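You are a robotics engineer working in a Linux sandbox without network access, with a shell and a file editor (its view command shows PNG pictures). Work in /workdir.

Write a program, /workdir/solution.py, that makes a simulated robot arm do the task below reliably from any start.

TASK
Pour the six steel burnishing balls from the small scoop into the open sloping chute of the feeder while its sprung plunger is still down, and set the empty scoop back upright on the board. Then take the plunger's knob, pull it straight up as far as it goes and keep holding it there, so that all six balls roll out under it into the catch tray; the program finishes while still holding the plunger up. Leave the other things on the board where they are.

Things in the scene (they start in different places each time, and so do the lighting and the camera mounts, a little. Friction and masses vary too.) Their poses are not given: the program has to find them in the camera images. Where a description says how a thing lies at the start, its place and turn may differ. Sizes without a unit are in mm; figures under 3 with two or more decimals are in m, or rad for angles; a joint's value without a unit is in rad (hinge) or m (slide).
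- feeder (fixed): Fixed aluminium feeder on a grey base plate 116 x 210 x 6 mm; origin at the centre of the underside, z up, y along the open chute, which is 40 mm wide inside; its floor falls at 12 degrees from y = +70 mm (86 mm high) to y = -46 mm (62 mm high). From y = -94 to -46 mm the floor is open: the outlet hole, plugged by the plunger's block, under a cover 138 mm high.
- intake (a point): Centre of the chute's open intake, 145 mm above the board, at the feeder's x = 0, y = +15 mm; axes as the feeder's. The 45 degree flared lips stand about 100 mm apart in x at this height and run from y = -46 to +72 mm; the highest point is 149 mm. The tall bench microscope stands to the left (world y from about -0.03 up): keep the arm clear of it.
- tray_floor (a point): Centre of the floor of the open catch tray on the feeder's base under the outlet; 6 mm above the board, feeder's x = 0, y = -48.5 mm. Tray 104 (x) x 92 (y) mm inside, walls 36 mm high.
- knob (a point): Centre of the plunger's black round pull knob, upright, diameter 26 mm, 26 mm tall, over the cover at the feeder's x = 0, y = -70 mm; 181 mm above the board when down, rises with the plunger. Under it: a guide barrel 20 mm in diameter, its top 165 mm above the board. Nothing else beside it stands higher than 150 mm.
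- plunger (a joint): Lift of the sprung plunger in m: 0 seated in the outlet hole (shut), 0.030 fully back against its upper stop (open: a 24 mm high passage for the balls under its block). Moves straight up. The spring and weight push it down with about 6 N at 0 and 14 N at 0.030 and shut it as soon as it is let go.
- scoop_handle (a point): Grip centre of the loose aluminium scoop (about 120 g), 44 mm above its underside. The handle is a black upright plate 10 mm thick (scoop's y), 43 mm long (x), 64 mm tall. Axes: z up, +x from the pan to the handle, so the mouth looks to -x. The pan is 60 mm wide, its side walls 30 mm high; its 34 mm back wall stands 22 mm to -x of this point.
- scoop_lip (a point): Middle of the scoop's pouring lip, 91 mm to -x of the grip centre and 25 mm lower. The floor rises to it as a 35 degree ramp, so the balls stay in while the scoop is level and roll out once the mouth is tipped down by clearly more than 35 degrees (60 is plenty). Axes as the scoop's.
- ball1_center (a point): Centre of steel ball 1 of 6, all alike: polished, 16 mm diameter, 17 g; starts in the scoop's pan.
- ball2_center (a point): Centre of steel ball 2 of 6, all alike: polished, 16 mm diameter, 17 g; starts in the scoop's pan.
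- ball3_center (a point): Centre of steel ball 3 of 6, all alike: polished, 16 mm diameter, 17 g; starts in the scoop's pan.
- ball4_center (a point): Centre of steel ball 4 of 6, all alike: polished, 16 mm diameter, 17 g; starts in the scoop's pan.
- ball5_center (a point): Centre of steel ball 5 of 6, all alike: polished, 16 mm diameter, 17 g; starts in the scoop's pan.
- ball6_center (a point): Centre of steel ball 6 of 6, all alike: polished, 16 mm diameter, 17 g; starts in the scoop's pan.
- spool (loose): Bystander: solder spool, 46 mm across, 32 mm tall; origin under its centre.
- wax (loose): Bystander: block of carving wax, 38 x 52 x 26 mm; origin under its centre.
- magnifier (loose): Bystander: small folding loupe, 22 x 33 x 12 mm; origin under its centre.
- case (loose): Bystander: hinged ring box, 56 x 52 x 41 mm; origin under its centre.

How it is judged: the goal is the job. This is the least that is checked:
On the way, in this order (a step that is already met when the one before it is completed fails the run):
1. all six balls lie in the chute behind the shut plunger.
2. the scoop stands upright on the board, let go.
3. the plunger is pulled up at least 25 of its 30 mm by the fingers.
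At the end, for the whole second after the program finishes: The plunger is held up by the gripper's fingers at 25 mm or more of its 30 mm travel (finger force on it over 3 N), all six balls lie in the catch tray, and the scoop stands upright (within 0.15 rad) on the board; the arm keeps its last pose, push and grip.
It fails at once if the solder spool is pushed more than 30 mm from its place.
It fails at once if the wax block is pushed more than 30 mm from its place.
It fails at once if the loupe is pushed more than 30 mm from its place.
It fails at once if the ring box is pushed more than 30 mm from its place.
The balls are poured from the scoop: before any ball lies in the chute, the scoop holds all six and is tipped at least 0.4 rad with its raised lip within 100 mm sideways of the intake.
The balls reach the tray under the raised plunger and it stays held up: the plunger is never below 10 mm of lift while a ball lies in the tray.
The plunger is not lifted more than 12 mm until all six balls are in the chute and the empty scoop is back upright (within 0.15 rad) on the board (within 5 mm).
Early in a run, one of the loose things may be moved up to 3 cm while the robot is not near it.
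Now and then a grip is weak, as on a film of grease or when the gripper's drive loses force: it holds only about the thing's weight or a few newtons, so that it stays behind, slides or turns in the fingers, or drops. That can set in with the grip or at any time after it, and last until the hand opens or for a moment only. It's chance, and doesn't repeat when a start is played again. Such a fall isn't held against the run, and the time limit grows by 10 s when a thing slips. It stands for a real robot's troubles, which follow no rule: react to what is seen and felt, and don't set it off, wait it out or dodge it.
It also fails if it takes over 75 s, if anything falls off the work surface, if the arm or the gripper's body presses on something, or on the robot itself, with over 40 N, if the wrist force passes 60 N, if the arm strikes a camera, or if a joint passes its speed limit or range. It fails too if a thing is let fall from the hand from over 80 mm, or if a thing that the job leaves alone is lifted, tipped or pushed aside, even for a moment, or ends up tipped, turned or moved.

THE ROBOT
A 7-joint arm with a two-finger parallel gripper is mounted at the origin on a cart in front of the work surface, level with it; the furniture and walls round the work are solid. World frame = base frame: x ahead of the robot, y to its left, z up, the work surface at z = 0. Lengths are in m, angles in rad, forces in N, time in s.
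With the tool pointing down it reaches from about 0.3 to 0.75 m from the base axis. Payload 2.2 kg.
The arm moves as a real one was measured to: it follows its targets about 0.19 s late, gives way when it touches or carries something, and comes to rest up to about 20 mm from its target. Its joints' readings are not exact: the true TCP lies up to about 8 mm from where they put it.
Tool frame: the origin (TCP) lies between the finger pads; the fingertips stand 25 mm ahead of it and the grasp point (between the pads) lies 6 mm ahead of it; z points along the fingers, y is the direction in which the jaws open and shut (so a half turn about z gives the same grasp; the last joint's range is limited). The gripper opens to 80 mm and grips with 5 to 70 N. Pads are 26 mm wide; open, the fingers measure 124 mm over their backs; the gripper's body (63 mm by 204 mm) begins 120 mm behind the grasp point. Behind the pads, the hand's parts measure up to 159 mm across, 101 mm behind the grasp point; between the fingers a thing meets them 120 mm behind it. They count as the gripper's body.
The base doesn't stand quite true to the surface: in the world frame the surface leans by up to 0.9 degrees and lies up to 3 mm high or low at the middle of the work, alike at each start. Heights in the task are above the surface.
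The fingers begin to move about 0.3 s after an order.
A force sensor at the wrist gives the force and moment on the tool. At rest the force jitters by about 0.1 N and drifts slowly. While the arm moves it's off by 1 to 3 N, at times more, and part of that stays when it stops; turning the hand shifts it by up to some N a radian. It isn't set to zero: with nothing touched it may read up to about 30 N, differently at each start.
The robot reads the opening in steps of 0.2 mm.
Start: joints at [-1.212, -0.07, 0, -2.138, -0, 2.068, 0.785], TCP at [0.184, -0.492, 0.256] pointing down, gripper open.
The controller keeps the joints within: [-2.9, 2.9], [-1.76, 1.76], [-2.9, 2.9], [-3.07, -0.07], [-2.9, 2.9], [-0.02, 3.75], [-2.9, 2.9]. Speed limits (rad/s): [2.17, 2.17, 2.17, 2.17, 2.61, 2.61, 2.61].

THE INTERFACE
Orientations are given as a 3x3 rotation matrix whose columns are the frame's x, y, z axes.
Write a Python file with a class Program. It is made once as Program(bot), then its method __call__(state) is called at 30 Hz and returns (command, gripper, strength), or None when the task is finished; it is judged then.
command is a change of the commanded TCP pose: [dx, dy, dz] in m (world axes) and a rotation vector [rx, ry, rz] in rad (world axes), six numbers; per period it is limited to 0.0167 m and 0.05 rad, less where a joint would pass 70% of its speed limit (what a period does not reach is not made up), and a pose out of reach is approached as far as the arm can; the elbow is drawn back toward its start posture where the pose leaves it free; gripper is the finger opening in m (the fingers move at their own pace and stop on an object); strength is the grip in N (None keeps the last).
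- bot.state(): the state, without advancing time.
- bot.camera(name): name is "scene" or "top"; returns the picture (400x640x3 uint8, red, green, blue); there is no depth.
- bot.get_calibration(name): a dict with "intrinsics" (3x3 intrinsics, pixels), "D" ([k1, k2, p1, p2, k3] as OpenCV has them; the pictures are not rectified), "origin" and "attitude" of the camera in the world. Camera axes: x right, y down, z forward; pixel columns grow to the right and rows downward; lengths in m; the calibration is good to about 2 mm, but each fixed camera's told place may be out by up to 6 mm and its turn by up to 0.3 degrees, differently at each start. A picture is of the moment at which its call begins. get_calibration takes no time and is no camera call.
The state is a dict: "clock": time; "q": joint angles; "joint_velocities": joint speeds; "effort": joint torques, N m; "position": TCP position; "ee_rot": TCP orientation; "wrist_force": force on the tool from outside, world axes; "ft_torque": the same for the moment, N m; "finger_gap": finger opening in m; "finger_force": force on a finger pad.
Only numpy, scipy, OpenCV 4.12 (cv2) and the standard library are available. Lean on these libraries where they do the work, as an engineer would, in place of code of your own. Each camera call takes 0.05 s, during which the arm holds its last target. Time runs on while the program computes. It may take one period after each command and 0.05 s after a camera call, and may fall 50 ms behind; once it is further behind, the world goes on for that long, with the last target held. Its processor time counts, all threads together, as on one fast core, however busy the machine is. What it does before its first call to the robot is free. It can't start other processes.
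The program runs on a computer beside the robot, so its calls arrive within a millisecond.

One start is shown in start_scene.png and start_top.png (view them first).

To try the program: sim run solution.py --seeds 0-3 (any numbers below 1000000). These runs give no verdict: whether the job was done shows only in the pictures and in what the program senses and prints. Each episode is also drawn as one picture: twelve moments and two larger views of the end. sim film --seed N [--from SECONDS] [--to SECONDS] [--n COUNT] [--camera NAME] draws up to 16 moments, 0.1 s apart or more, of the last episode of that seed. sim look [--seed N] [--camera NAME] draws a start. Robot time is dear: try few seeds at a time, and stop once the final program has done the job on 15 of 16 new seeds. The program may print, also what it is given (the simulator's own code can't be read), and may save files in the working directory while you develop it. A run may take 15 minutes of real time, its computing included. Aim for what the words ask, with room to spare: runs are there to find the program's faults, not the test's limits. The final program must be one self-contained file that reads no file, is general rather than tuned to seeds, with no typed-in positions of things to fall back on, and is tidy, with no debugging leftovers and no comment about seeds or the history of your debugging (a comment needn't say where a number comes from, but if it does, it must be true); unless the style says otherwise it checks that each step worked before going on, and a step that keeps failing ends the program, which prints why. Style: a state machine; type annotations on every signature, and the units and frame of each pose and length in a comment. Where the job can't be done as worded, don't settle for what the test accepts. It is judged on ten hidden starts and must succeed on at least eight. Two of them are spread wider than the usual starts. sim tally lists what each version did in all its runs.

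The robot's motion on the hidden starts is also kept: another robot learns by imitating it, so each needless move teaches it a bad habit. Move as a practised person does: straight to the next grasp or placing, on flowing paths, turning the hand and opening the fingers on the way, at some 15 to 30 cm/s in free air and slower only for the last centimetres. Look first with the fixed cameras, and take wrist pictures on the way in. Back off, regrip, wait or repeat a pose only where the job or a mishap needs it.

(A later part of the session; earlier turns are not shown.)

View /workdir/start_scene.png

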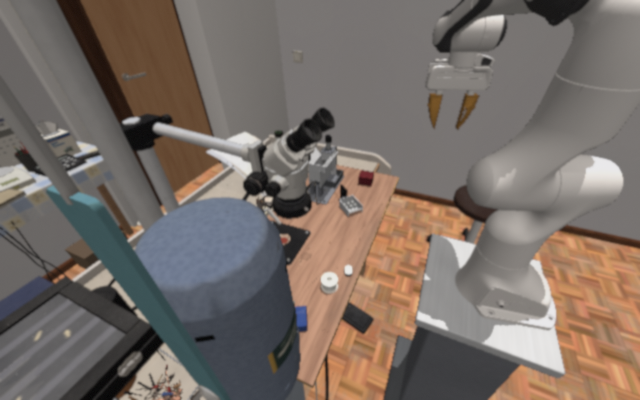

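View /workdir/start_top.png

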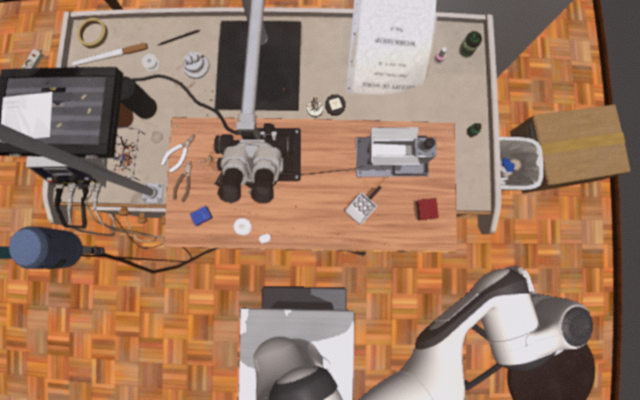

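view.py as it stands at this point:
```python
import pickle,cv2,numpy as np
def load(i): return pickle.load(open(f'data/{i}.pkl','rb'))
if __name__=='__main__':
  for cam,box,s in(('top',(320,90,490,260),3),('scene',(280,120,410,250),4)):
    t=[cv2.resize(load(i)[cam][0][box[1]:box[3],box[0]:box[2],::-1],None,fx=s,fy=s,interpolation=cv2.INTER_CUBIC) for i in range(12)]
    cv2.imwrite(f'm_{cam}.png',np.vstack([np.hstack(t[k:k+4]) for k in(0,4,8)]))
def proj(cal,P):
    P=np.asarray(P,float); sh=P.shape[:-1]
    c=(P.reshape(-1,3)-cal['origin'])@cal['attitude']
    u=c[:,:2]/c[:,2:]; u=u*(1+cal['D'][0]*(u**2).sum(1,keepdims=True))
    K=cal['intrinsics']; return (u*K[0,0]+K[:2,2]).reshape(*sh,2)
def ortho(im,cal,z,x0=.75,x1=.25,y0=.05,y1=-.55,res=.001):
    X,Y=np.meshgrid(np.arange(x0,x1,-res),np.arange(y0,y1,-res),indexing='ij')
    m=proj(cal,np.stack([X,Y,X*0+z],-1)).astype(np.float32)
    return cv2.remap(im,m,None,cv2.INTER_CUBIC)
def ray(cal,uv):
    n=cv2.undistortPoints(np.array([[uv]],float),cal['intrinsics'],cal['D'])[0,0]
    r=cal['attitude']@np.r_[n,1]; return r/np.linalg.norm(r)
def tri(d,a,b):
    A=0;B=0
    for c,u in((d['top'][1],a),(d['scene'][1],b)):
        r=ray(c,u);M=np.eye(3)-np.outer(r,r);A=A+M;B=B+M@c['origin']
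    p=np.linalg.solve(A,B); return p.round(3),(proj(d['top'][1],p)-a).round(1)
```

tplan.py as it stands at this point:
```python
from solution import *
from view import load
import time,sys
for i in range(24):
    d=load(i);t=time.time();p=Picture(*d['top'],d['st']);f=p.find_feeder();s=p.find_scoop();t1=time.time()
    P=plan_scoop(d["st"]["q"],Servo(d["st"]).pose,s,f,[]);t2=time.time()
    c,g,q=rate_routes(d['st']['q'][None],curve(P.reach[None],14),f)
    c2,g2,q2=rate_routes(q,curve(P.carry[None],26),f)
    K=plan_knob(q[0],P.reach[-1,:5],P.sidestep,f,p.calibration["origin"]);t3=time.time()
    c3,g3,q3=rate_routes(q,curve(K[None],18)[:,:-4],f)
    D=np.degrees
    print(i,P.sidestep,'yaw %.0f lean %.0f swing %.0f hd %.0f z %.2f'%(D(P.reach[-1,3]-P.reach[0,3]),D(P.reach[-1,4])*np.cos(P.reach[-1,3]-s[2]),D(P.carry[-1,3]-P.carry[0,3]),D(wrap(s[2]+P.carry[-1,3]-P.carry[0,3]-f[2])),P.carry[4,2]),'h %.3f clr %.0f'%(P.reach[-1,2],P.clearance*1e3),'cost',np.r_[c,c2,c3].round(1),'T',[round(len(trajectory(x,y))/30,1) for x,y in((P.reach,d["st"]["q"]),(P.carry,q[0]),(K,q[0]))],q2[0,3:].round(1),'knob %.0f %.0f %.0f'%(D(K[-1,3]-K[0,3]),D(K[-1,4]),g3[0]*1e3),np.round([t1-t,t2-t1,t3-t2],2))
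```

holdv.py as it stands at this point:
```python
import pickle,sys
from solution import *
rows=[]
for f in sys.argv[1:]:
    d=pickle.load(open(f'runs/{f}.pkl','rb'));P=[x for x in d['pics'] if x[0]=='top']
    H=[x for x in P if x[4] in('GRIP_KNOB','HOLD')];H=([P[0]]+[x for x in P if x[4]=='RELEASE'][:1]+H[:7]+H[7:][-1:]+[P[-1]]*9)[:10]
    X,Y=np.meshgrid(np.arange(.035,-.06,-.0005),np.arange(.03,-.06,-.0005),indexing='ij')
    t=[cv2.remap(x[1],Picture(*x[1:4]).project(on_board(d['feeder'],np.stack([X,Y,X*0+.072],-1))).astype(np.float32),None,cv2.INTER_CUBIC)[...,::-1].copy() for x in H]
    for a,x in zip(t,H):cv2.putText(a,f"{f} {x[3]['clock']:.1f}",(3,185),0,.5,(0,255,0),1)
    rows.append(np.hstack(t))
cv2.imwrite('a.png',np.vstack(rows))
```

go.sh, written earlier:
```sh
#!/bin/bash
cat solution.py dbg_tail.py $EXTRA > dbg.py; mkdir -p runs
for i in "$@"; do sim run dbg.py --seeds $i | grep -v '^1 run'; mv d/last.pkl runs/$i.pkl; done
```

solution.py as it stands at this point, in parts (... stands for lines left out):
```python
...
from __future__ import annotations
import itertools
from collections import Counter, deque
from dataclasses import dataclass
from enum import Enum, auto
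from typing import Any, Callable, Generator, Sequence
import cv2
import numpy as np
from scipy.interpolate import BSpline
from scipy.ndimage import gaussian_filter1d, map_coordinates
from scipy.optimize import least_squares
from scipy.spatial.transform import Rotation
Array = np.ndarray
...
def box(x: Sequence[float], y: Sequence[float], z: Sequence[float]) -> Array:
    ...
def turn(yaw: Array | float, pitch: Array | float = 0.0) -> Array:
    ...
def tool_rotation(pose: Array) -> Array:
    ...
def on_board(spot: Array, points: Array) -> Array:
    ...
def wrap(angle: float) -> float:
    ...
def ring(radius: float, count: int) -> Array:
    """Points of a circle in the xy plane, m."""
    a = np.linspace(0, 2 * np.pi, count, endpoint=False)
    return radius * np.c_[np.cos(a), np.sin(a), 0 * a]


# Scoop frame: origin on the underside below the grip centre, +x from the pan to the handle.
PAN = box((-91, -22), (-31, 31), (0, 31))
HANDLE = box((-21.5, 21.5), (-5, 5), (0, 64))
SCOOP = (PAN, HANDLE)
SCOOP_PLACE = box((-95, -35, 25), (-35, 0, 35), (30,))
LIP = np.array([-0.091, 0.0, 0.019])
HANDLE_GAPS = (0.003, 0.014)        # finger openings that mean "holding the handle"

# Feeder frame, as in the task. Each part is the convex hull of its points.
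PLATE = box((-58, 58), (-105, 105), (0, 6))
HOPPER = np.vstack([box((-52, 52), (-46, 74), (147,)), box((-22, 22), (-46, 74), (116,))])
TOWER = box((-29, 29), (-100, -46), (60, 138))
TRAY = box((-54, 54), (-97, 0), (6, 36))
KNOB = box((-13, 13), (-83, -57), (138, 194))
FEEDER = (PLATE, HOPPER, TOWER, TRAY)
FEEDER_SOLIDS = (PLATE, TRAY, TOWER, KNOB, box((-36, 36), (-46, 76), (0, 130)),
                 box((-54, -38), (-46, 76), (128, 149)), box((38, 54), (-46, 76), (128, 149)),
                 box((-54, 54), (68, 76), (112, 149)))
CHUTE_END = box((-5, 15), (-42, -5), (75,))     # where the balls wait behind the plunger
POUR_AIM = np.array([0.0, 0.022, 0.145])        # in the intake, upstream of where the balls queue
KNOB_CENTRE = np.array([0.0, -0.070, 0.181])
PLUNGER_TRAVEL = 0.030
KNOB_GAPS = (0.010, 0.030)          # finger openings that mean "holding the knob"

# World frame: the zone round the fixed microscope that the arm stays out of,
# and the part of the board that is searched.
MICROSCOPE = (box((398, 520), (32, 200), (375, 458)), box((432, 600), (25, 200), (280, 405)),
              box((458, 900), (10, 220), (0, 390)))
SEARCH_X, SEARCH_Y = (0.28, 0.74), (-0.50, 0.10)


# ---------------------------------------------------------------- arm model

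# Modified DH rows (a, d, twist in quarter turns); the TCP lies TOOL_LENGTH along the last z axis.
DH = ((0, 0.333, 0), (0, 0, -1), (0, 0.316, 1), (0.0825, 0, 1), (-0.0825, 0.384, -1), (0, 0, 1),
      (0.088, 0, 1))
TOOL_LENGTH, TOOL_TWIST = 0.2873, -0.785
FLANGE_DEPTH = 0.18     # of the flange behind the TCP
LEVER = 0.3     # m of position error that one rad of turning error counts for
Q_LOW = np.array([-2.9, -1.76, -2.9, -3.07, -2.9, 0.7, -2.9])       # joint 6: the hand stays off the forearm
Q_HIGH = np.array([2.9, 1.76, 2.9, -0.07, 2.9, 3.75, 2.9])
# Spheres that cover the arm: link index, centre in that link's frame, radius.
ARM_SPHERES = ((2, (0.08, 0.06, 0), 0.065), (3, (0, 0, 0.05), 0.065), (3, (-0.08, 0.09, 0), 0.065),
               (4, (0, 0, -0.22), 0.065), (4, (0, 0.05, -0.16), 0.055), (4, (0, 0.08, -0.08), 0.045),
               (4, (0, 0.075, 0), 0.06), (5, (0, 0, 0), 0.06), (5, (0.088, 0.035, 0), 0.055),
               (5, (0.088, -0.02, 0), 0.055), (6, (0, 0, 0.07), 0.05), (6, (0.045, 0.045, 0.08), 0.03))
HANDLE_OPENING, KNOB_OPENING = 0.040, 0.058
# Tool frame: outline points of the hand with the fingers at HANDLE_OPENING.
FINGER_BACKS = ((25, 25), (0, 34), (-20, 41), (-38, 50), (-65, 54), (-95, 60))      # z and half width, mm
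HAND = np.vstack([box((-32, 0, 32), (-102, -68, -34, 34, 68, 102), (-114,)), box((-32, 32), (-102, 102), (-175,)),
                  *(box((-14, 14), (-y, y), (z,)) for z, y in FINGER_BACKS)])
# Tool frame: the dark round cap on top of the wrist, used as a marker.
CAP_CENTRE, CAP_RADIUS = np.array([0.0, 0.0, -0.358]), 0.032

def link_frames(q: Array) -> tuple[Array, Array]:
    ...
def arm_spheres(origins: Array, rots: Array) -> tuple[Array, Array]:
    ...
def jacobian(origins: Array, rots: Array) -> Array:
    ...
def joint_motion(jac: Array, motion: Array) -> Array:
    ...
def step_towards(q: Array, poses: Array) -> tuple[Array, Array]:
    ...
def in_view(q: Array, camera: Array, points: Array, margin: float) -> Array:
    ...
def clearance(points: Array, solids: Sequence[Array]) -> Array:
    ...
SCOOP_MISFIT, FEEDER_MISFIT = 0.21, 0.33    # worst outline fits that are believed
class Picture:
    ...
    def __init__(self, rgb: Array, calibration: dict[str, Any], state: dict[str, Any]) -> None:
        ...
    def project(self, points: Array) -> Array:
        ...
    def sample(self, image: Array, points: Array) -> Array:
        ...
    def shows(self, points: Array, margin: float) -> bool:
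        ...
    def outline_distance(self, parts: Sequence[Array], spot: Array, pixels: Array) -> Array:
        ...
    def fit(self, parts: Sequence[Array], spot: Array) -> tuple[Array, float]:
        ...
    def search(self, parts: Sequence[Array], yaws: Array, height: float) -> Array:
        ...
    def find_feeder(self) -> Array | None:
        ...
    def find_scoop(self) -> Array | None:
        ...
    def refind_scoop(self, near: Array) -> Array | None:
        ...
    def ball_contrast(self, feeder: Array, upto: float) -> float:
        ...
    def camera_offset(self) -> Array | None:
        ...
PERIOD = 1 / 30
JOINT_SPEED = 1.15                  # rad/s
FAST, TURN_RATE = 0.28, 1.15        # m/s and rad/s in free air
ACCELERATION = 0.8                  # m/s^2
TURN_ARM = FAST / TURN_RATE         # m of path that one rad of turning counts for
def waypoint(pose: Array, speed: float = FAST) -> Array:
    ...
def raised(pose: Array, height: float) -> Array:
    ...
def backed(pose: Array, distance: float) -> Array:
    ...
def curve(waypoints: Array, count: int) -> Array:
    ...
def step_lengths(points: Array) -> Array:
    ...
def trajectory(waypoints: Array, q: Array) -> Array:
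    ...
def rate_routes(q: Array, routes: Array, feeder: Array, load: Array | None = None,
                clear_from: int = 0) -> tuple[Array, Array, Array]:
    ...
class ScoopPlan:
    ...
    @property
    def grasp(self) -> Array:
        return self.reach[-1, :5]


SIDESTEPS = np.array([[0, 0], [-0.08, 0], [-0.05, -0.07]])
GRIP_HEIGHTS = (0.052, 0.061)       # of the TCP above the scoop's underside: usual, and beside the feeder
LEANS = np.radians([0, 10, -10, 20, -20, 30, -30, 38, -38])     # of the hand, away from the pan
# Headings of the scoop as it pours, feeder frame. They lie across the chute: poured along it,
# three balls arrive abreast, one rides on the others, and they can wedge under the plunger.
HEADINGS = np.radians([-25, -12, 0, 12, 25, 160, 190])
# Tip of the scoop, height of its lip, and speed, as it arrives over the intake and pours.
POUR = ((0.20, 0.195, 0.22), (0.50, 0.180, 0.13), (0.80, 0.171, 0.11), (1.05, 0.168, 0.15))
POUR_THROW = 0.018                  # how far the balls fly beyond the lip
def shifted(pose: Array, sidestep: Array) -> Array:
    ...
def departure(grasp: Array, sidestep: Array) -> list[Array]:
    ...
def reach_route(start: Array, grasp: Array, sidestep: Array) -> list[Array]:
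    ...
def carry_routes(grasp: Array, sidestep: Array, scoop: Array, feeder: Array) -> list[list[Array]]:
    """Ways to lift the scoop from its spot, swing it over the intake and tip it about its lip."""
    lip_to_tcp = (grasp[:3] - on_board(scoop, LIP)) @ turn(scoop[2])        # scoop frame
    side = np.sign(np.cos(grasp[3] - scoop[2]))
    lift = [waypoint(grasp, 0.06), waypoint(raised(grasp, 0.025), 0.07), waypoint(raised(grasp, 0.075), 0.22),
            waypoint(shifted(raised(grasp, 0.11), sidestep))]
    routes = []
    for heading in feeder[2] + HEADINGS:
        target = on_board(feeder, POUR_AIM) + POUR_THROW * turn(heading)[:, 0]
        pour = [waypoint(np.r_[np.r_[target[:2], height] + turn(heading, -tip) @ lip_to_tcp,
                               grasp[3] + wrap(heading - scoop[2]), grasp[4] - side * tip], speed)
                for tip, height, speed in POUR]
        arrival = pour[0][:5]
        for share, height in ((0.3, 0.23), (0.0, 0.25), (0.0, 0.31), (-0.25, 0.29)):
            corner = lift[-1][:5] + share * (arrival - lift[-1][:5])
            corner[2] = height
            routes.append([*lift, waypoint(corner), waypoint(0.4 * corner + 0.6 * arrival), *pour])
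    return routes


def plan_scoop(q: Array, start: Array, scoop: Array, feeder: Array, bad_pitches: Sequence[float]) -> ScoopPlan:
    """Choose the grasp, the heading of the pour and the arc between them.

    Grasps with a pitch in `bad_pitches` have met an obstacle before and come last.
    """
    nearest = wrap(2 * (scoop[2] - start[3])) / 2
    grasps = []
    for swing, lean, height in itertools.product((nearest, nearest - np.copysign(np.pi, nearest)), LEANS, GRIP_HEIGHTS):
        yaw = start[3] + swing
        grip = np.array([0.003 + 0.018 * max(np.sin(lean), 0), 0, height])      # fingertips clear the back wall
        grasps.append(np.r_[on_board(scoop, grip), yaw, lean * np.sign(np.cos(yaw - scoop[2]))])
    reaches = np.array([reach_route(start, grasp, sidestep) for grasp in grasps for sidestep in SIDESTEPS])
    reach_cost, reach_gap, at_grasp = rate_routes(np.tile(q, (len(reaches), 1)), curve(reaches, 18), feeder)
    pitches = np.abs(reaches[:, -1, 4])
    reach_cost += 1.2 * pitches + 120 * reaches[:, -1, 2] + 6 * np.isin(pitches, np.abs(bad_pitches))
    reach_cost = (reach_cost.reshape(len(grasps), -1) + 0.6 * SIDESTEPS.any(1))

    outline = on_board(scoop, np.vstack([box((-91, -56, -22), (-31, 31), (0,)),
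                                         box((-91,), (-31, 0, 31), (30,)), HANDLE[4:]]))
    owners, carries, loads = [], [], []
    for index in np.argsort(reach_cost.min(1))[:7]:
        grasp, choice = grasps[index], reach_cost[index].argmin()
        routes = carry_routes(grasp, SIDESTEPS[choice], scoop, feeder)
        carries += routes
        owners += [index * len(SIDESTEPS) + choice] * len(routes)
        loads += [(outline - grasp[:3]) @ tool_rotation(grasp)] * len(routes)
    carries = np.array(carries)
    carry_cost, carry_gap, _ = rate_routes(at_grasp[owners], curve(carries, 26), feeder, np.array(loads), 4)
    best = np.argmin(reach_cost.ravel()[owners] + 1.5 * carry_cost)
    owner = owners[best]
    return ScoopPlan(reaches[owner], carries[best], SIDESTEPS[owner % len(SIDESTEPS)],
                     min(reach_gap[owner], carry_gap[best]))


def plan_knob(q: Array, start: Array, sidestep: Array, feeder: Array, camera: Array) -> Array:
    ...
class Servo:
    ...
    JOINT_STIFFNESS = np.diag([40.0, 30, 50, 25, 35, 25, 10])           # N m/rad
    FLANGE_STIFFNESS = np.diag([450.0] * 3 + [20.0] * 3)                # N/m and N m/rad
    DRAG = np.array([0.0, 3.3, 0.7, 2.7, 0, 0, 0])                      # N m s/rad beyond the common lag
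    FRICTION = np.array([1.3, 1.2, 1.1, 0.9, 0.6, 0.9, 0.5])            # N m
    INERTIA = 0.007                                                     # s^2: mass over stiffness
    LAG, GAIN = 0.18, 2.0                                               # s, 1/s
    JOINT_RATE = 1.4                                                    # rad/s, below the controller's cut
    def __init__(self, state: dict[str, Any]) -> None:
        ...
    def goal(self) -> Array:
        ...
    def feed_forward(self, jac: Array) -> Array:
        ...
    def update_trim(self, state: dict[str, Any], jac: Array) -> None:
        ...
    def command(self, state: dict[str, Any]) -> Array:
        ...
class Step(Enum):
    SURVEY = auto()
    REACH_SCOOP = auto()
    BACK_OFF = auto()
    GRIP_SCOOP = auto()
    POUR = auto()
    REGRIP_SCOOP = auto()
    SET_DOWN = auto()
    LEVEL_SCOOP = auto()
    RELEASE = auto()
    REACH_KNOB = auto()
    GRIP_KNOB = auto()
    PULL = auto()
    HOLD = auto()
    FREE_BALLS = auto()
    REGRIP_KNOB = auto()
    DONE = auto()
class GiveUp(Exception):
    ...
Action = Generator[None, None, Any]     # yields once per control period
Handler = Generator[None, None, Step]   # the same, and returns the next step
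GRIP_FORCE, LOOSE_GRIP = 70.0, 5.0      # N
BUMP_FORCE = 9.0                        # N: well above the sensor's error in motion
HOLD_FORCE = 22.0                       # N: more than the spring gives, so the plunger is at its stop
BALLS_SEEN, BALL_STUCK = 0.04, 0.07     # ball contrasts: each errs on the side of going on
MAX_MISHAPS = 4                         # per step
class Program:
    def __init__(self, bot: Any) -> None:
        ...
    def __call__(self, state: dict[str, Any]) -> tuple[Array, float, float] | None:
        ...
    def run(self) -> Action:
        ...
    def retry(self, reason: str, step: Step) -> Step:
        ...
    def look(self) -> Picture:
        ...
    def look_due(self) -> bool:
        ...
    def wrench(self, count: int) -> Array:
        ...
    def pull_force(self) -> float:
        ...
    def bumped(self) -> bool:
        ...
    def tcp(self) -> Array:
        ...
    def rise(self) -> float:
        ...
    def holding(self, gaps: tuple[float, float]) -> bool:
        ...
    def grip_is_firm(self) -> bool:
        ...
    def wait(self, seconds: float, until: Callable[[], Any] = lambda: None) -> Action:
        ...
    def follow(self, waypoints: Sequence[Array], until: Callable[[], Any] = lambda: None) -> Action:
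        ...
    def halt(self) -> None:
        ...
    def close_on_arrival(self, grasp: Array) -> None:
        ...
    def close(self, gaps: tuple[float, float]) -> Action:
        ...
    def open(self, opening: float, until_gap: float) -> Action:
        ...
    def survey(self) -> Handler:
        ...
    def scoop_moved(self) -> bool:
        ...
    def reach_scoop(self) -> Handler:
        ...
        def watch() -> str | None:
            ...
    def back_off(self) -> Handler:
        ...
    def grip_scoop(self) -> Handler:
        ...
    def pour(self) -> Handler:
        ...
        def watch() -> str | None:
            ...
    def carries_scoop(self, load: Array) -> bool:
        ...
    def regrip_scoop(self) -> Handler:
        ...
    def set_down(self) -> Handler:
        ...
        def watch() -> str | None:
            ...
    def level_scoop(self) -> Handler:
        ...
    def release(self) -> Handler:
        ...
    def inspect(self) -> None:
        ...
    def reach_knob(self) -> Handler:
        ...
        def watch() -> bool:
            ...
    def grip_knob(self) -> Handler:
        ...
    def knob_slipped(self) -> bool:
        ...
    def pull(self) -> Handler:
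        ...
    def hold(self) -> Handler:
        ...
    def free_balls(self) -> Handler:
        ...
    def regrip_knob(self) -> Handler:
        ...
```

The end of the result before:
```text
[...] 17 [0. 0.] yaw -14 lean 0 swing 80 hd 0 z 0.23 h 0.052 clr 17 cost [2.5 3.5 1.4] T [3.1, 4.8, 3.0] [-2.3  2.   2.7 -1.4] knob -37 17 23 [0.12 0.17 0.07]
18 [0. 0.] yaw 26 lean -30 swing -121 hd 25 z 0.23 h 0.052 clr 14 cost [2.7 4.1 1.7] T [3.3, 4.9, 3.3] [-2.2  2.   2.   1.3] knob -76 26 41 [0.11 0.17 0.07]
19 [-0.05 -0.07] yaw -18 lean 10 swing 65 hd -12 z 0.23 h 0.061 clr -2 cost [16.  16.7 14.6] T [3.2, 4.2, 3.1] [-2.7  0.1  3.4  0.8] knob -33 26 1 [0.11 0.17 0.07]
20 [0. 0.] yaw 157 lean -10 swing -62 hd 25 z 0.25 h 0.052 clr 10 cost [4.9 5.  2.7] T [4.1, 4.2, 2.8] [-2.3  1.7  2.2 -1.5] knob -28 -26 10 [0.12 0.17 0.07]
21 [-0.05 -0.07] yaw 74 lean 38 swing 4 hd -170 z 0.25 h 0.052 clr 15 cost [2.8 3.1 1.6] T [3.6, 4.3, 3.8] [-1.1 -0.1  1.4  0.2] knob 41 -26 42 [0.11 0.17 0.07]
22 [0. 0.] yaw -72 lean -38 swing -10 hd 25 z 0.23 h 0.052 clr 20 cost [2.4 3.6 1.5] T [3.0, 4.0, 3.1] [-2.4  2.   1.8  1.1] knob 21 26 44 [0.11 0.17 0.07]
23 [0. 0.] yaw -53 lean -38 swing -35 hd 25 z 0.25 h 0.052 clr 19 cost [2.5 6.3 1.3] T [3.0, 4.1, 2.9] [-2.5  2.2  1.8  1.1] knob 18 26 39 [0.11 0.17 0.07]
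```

```bash
cd /workdir; cat > t19.py <<'E'
from solution import *
from view import load
def prof(q,route,f,load_=None):
    out=[];q=q[None]
    for pose in route:
        for _ in range(4):q,_=step_towards(q,pose[None])
        c,r=arm_spheres(*link_frames(q));H=HAND if load_ is None else np.r_[HAND,load_];P=np.r_[c[0],pose[:3]+H@tool_rotation(pose).T];r=np.r_[r,np.zeros(len(H))]
        a=clearance((P-[*f[:2],0])@turn(f[2]),FEEDER_SOLIDS)-r;b=clearance(P,MICROSCOPE)-r
        out.append(f'{a.min()*1e3:.0f}({a.argmin()})/{b.min()*1e3:.0f}({b.argmin()})')
    return out,q[0]
d=load(19);p=Picture(*d['top'],d['st']);f=p.find_feeder();s=p.find_scoop();st=Servo(d['st']).pose
for lean in(0,5,10,15):
  for ss in([0,0],[-.08,0],[-.05,-.07]):
    g=np.r_[on_board(s,np.array([.003,0,.061])),s[2]-2*np.pi,np.radians(lean)]
    print(lean,ss,*prof(d['st']['q'],curve(np.array(reach_route(st,g,np.array(ss))),18),f)[0][4::2])
for i in(12,16):
    d=load(i);p=Picture(*d['top'],d['st']);f=p.find_feeder();s=p.find_scoop();P=plan_scoop(d['st']['q'],st,s,f,[])
    q=prof(d['st']['q'],curve(P.reach,18),f)[1];L=(on_board(s,PAN)-P.grasp[:3])@tool_rotation(P.grasp)
    print(i,len(HAND)+12,*prof(q,curve(P.carry,26),f,L)[0])
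E
python3 t19.py
```

```text
0 [0, 0] 94(36)/74(6) 50(36)/-7(6) 31(40)/-42(6) 25(44)/-40(6) 21(48)/-36(6) 20(48)/-31(6) 20(48)/-21(6)
0 [-0.08, 0] 142(40)/91(6) 104(44)/20(6) 65(44)/-14(6) 33(44)/-34(6) 21(48)/-36(6) 20(48)/-31(6) 20(48)/-20(6)
0 [-0.05, -0.07] 122(36)/121(6) 71(40)/46(6) 42(44)/-1(6) 22(44)/-26(6) 20(48)/-35(6) 20(48)/-31(6) 20(48)/-22(6)
5 [0, 0] 92(36)/98(6) 48(36)/21(6) 26(40)/-14(6) 18(44)/-16(6) 13(48)/-17(6) 13(48)/-17(6) 14(52)/-16(6)
5 [-0.08, 0] 142(40)/104(6) 104(44)/27(6) 64(48)/-12(6) 32(44)/-23(6) 18(48)/-22(6) 17(48)/-20(6) 15(52)/-16(6)
5 [-0.05, -0.07] 122(36)/139(6) 71(40)/64(6) 41(44)/16(6) 21(44)/-10(6) 16(48)/-21(6) 17(48)/-20(6) 15(52)/-17(6)
10 [0, 0] 90(36)/124(6) 45(36)/52(6) 22(40)/18(6) 12(44)/12(6) 5(48)/7(6) 7(48)/3(6) 7(52)/2(6)
10 [-0.08, 0] 142(40)/120(6) 103(44)/41(6) 63(48)/1(6) 30(48)/-3(6) 14(48)/-1(6) 13(48)/-2(6) 9(52)/0(6)
10 [-0.05, -0.07] 122(36)/157(6) 71(40)/85(6) 40(44)/38(6) 20(44)/11(6) 13(48)/-0(6) 13(48)/-2(6) 9(52)/-0(6)
15 [0, 0] 89(36)/151(6) 43(36)/84(6) 19(40)/50(6) 9(44)/42(6) 0(48)/29(6) 1(48)/20(6) 1(52)/14(6)
15 [-0.08, 0] 141(40)/137(6) 101(48)/59(6) 61(48)/21(6) 28(48)/20(6) 11(48)/18(6) 10(52)/13(6) 4(52)/12(6)
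15 [-0.05, -0.07] 121(36)/176(6) 70(40)/107(6) 39(44)/62(6) 20(44)/35(6) 10(48)/19(6) 10(52)/13(6) 4(52)/12(6)
12 58 25(48)/127(3) 25(48)/132(3) 25(48)/135(7) 25(48)/127(6) 30(48)/117(6) 34(44)/111(6) 39(40)/108(6) 43(38)/108(6) 49(34)/111(6) 58(64)/114(6) 73(64)/118(6) 68(64)/114(6) 54(64)/97(6) 38(64)/69(6) 26(62)/47(6) 11(58)/33(6) 29(58)/25(6) 35(58)/22(24) 25(58)/17(24) 19(58)/20(24) 15(58)/24(24) 12(58)/29(24) 10(58)/33(24) 9(58)/38(24) 8(58)/44(24) 10(58)/50(12)
16 58 32(34)/208(0) 32(34)/209(0) 32(34)/211(0) 32(34)/213(0) 32(34)/215(0) 32(34)/216(0) 32(34)/218(0) 32(34)/219(0) 43(34)/222(0) 55(34)/225(0) 74(34)/228(0) 87(34)/232(0) 76(62)/237(0) 45(64)/234(35) 34(62)/188(17) 6(58)/144(17) 8(58)/106(17) 35(58)/72(6) 26(58)/60(7) 21(58)/60(7) 16(58)/70(17) 13(58)/72(17) 11(58)/75(17) 9(58)/77(17) 8(58)/80(17) 10(58)/83(29)
```

```bash
cd /workdir; python3 - <<'E'
s=open('solution.py').read()
def rep(a,b):
    global s
    assert s.count(a)==1,(s.count(a),a)
    s=s.replace(a,b)
rep("np.radians([0, 10, -10, 20, -20, 30, -30, 38, -38])     #","np.radians([0, 7, -7, 14, -14, 21, -21, 30, -30, 38, -38])      #")
rep("            routes.append([*lift, waypoint(corner), waypoint(0.4 * corner + 0.6 * arrival), *pour])","            late = 0.4 * corner + 0.6 * arrival\n            late[2] = max(late[2], height - 0.01)\n            routes.append([*lift, waypoint(corner), waypoint(late), *pour])")
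rep("HANDLE_OPENING, KNOB_OPENING = 0.040, 0.058","HANDLE_OPENING, NARROW_OPENING, KNOB_OPENING = 0.040, 0.030, 0.058")
rep('''        return self.reach[-1, :5]
''','''        return self.reach[-1, :5]

    @property
    def opening(self) -> float:
        return HANDLE_OPENING if self.clearance > 0.009 else NARROW_OPENING
''')
i=s.index('class Program');s=s[:i]+s[i:].replace("HANDLE_OPENING","self.plan.opening")
rep("np.argsort(reach_cost.min(1))[:7]","np.argsort(reach_cost.min(1))[:9]")
open('solution.py','w').write(s)
E
OMP_NUM_THREADS=1 python3 tplan.py | cut -c1-100,150-; sed -i 's/^PEEK=True/PEEK=False/' dbg_tail.py; ./go.sh 19 15 24 25 26 27 | grep -v 'drawn\|printed\|Done'; python3 holdv.py 19 15 24 25 26 27
```

View /workdir/a.png

```text
0 [0. 0.] yaw 26 lean 0 swing 57 hd 25 z 0.25 h 0.052 clr 19 cost [2.5 3.4 1.4] T [3.1, 4.2, 3.1] [-7]
1 [0. 0.] yaw 8 lean -14 swing -83 hd 25 z 0.23 h 0.052 clr 20 cost [2.2 3.5 1.4] T [2.8, 4.3, 3.0] .07]
2 [0. 0.] yaw -72 lean -30 swing -23 hd 25 z 0.25 h 0.052 clr 18 cost [2.6 3.2 1.4] T [3.2, 4.1, 3.0.07]
3 [0. 0.] yaw 45 lean -21 swing -129 hd 25 z 0.23 h 0.052 clr 20 cost [2.2 4.2 1.9] T [2.8, 4.9, 3.6 0.06]
4 [0. 0.] yaw -34 lean 7 swing 81 hd -12 z 0.23 h 0.052 clr 16 cost [2.1 3.5 1.3] T [2.6, 4.2, 2.8] .07]
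5 [0. 0.] yaw -31 lean 14 swing 99 hd -12 z 0.25 h 0.052 clr 14 cost [2.5 4.2 1.5] T [2.8, 5.2, 2.8]0.07]
6 [0. 0.] yaw -22 lean 7 swing 77 hd -12 z 0.23 h 0.052 clr 20 cost [2.5 3.4 1.4] T [3.0, 4.2, 3.0] .07]
7 [0. 0.] yaw 82 lean 0 swing 6 hd 25 z 0.23 h 0.052 clr 20 cost [2.5 3.2 1.4] T [3.1, 3.9, 3.0] [-2]
8 [0. 0.] yaw -49 lean 0 swing 125 hd 0 z 0.23 h 0.052 clr 20 cost [2.1 4.1 1.3] T [2.8, 5.4, 2.8] [7]
9 [0. 0.] yaw 49 lean -21 swing -128 hd 25 z 0.25 h 0.052 clr 20 cost [2.6 4.5 1.8] T [3.2, 5.2, 3.5 0.07]
10 [0. 0.] yaw 117 lean 0 swing -30 hd 25 z 0.23 h 0.052 clr 19 cost [2.8 3.3 1.2] T [3.5, 4.3, 2.8]0.07]
11 [0. 0.] yaw -30 lean 7 swing 88 hd 0 z 0.23 h 0.052 clr 22 cost [2.1 3.6 1.4] T [2.7, 4.7, 2.9] [07]
12 [0. 0.] yaw 50 lean -30 swing 37 hd 25 z 0.31 h 0.052 clr 17 cost [2.2 7.  1.8] T [3.1, 5.1, 4.3]0.07]
13 [0. 0.] yaw -61 lean -38 swing -31 hd 25 z 0.23 h 0.052 clr 20 cost [3.4 3.9 2.3] T [3.3, 4.0, 3. 0.07]
14 [0. 0.] yaw 52 lean -14 swing -133 hd 25 z 0.25 h 0.052 clr 20 cost [2.4 4.6 2. ] T [3.0, 5.3, 3.1 0.07]
15 [0. 0.] yaw 148 lean 0 swing -64 hd 25 z 0.25 h 0.061 clr 8 cost [6.  6.1 3.9] T [4.0, 4.3, 2.8] .07]
16 [0. 0.] yaw -27 lean -30 swing -62 hd 25 z 0.31 h 0.052 clr 17 cost [2.3 3.7 1.2] T [2.9, 4.6, 2.1 0.07]
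17 [0. 0.] yaw -14 lean 0 swing 80 hd 0 z 0.23 h 0.052 clr 17 cost [2.5 3.5 1.4] T [3.1, 4.8, 3.0] [07]
18 [0. 0.] yaw 26 lean -30 swing -121 hd 25 z 0.23 h 0.052 clr 14 cost [2.7 4.1 1.7] T [3.3, 4.9, 3.1 0.07]
19 [-0.05 -0.07] yaw -18 lean 14 swing 52 hd -25 z 0.23 h 0.061 clr -2 cost [16.3 17.  15. ] T [3.2,.11 0.21 0.07]
20 [0. 0.] yaw 157 lean -7 swing -62 hd 25 z 0.25 h 0.052 clr 10 cost [5.1 5.1 2.9] T [4.1, 4.2, 2.82 0.07]
21 [-0.05 -0.07] yaw 74 lean 38 swing 4 hd -170 z 0.25 h 0.052 clr 15 cost [2.8 3.1 1.6] T [3.6, 4.3 0.22 0.07]
22 [0. 0.] yaw -72 lean -38 swing -10 hd 25 z 0.23 h 0.052 clr 20 cost [2.4 3.6 1.5] T [3.0, 4.0, 3. 0.07]
23 [0. 0.] yaw -53 lean -38 swing -35 hd 25 z 0.25 h 0.052 clr 19 cost [2.5 6.3 1.3] T [3.0, 4.1, 2. 0.07]
seed 19: ran (20.69 s, 0.39 s of it while the program computed)
  peaks (forces smoothed over 0.04 s; joint_speed as a share of its limit): {'wrist_N': 24.01, 'joint_speed': 0.66}
    3.84 GRIP_SCOOP gap 30.0 off [-0.1  3.5] err [-0.7  1.3 -0.7]
       POUR err [ 0.1  0.5 -0.5] gap 7.7
    WEIGH [2.56 0.24] [2.6  0.26] [1.4  0.05]
    TOUCH touch 0.0001 -3.6
    13.38 RELEASE gap 7.7 off [-0.1  3.5] err [0. 0. 0.]
    SEEN [True, True] [True]
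    16.96 GRIP_KNOB gap 56.9 off [0.2 4.3] err [-0.3 -0.1  1.7]
       PULL err [ 1.  -0.5 -1.3] gap 21.7
    HOLD 0.0313 [  5.4  -1.3 -22.7] 0.01
    19.34 DONE gap 21.7 off [0.2 4.3] err [  0.8  -0.5 -44.9]
seed 15: ran (20.72 s, 0.34 s of it while the program computed)
  peaks (forces smoothed over 0.04 s; joint_speed as a share of its limit): {'wrist_N': 23.03, 'joint_speed': 0.51}
    4.56 GRIP_SCOOP gap 30.0 off [-2.8 -0.6] err [ 0.6 -0.2 -0.7]
       POUR err [ 0.1 -0.2 -1.2] gap 7.7
    WEIGH [2.5  0.11] [2.6 0.1] [ 1.4  -0.04]
    TOUCH touch -0.0001 -3.2
    13.72 RELEASE gap 7.7 off [-2.8 -0.6] err [0. 0. 0.]
    SEEN [True] []
    16.99 GRIP_KNOB gap 56.9 off [-1.8  0.5] err [1.6 1.2 2.4]
       PULL err [ 2.4 -0.2 -1. ] gap 21.7
    HOLD 0.0315 [  6.4  -1.2 -22.1] -0.01
    19.38 DONE gap 21.5 off [-1.8  0.5] err [  2.4  -0.3 -45.1]
seed 24: ran (21.66 s, 0.41 s of it while the program computed)
  peaks (forces smoothed over 0.04 s; joint_speed as a share of its limit): {'wrist_N': 23.78, 'joint_speed': 0.57}
    3.71 GRIP_SCOOP gap 40.0 off [-6.2  6.8] err [-1.3  0.9 -2.7]
       POUR err [-1.6 -0.6 -2.6] gap 7.9
    WEIGH [ 2.4  -0.13] [ 2.6  -0.15] [ 1.4  -0.17]
    TOUCH touch -0.0001 -2.9
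    13.94 RELEASE gap 7.9 off [-6.2  6.8] err [0. 0. 0.]
    SEEN [True, True] []
    17.73 GRIP_KNOB gap 56.9 off [-6.6  6.1] err [-0.5  1.9  2.2]
       PULL err [-1.1  2.3 -0.2] gap 21.3
    HOLD 0.0312 [  3.    0.3 -22.8] 0.02
    20.31 DONE gap 21.1 off [-6.6  6.1] err [ -1.2   2.3 -44.2]
seed 25: ran (19.91 s, 0.39 s of it while the program computed)
  peaks (forces smoothed over 0.04 s; joint_speed as a share of its limit): {'wrist_N': 24.87, 'joint_speed': 0.44}
    3.73 GRIP_SCOOP gap 40.0 off [-5.  -1.3] err [ 1.7  0.1 -1.8]
       POUR err [ 0.5 -0.6 -2.3] gap 7.9
    WEIGH [2.43 0.09] [2.6 0.1] [ 1.4  -0.04]
    TOUCH touch -0.0005 -3.6
    12.46 RELEASE gap 7.9 off [-5.  -1.3] err [0. 0. 0.]
    SEEN [True, True, True, True] []
    16.01 GRIP_KNOB gap 56.9 off [-5.8 -2.2] err [ 1.5 -0.4  2. ]
       PULL err [ 3.6 -2.3 -1.8] gap 22.2
    HOLD 0.0313 [  8.5  -2.9 -22.7] 0.06
    18.56 DONE gap 22.2 off [-5.8 -2.2] err [  3.4  -2.5 -45.3]
seed 26: ran (20.12 s, 0.4 s of it while the program computed)
  peaks (forces smoothed over 0.04 s; joint_speed as a share of its limit): {'wrist_N': 22.88, 'joint_speed': 0.45}
    3.73 GRIP_SCOOP gap 40.0 off [-10.4   1.6] err [ 1.5  0.1 -1.7]
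       POUR err [ 0.3 -1.  -2.2] gap 7.9
    WEIGH [2.39 0.08] [2.6 0.1] [ 1.4  -0.04]
    TOUCH touch -0.0004 -2.4
    12.60 RELEASE gap 7.9 off [-10.4   1.6] err [0. 0. 0.]
    SEEN [True] [True]
    16.42 GRIP_KNOB gap 56.9 off [-8.7  2.7] err [0.2 0.9 2.3]
       PULL err [ 2.   0.2 -0.7] gap 21.9
    HOLD 0.0316 [  6.8  -1.2 -22.1] 0.0
    18.77 DONE gap 21.9 off [-8.7  2.7] err [  2.    0.1 -44.1]
seed 27: ran (23.71 s, 0.39 s of it while the program computed)
  peaks (forces smoothed over 0.04 s; joint_speed as a share of its limit): {'wrist_N': 21.72, 'joint_speed': 0.47}
    3.98 GRIP_SCOOP gap 40.0 off [ 1.8 -2.5] err [-2.4  1.   1.6]
       POUR err [-1.4  0.9  1.1] gap 7.7
    WEIGH [ 2.41 -0.35] [ 2.6  -0.33] [ 1.4  -0.27]
    TOUCH touch -0.0001 -4.2
    15.21 RELEASE gap 7.7 off [ 1.8 -2.5] err [0. 0. 0.]
    SEEN [True] [True]
    20.01 GRIP_KNOB gap 56.9 off [ 2.9 -2.2] err [ 2.3  0.  -2.2]
       PULL err [-1.7  1.3 -5.1] gap 22.2
    HOLD 0.0313 [  2.1  -0.6 -21.6] 0.02
    22.36 DONE gap 22.2 off [ 2.9 -2.2] err [ -1.7   1.2 -43.2]
```

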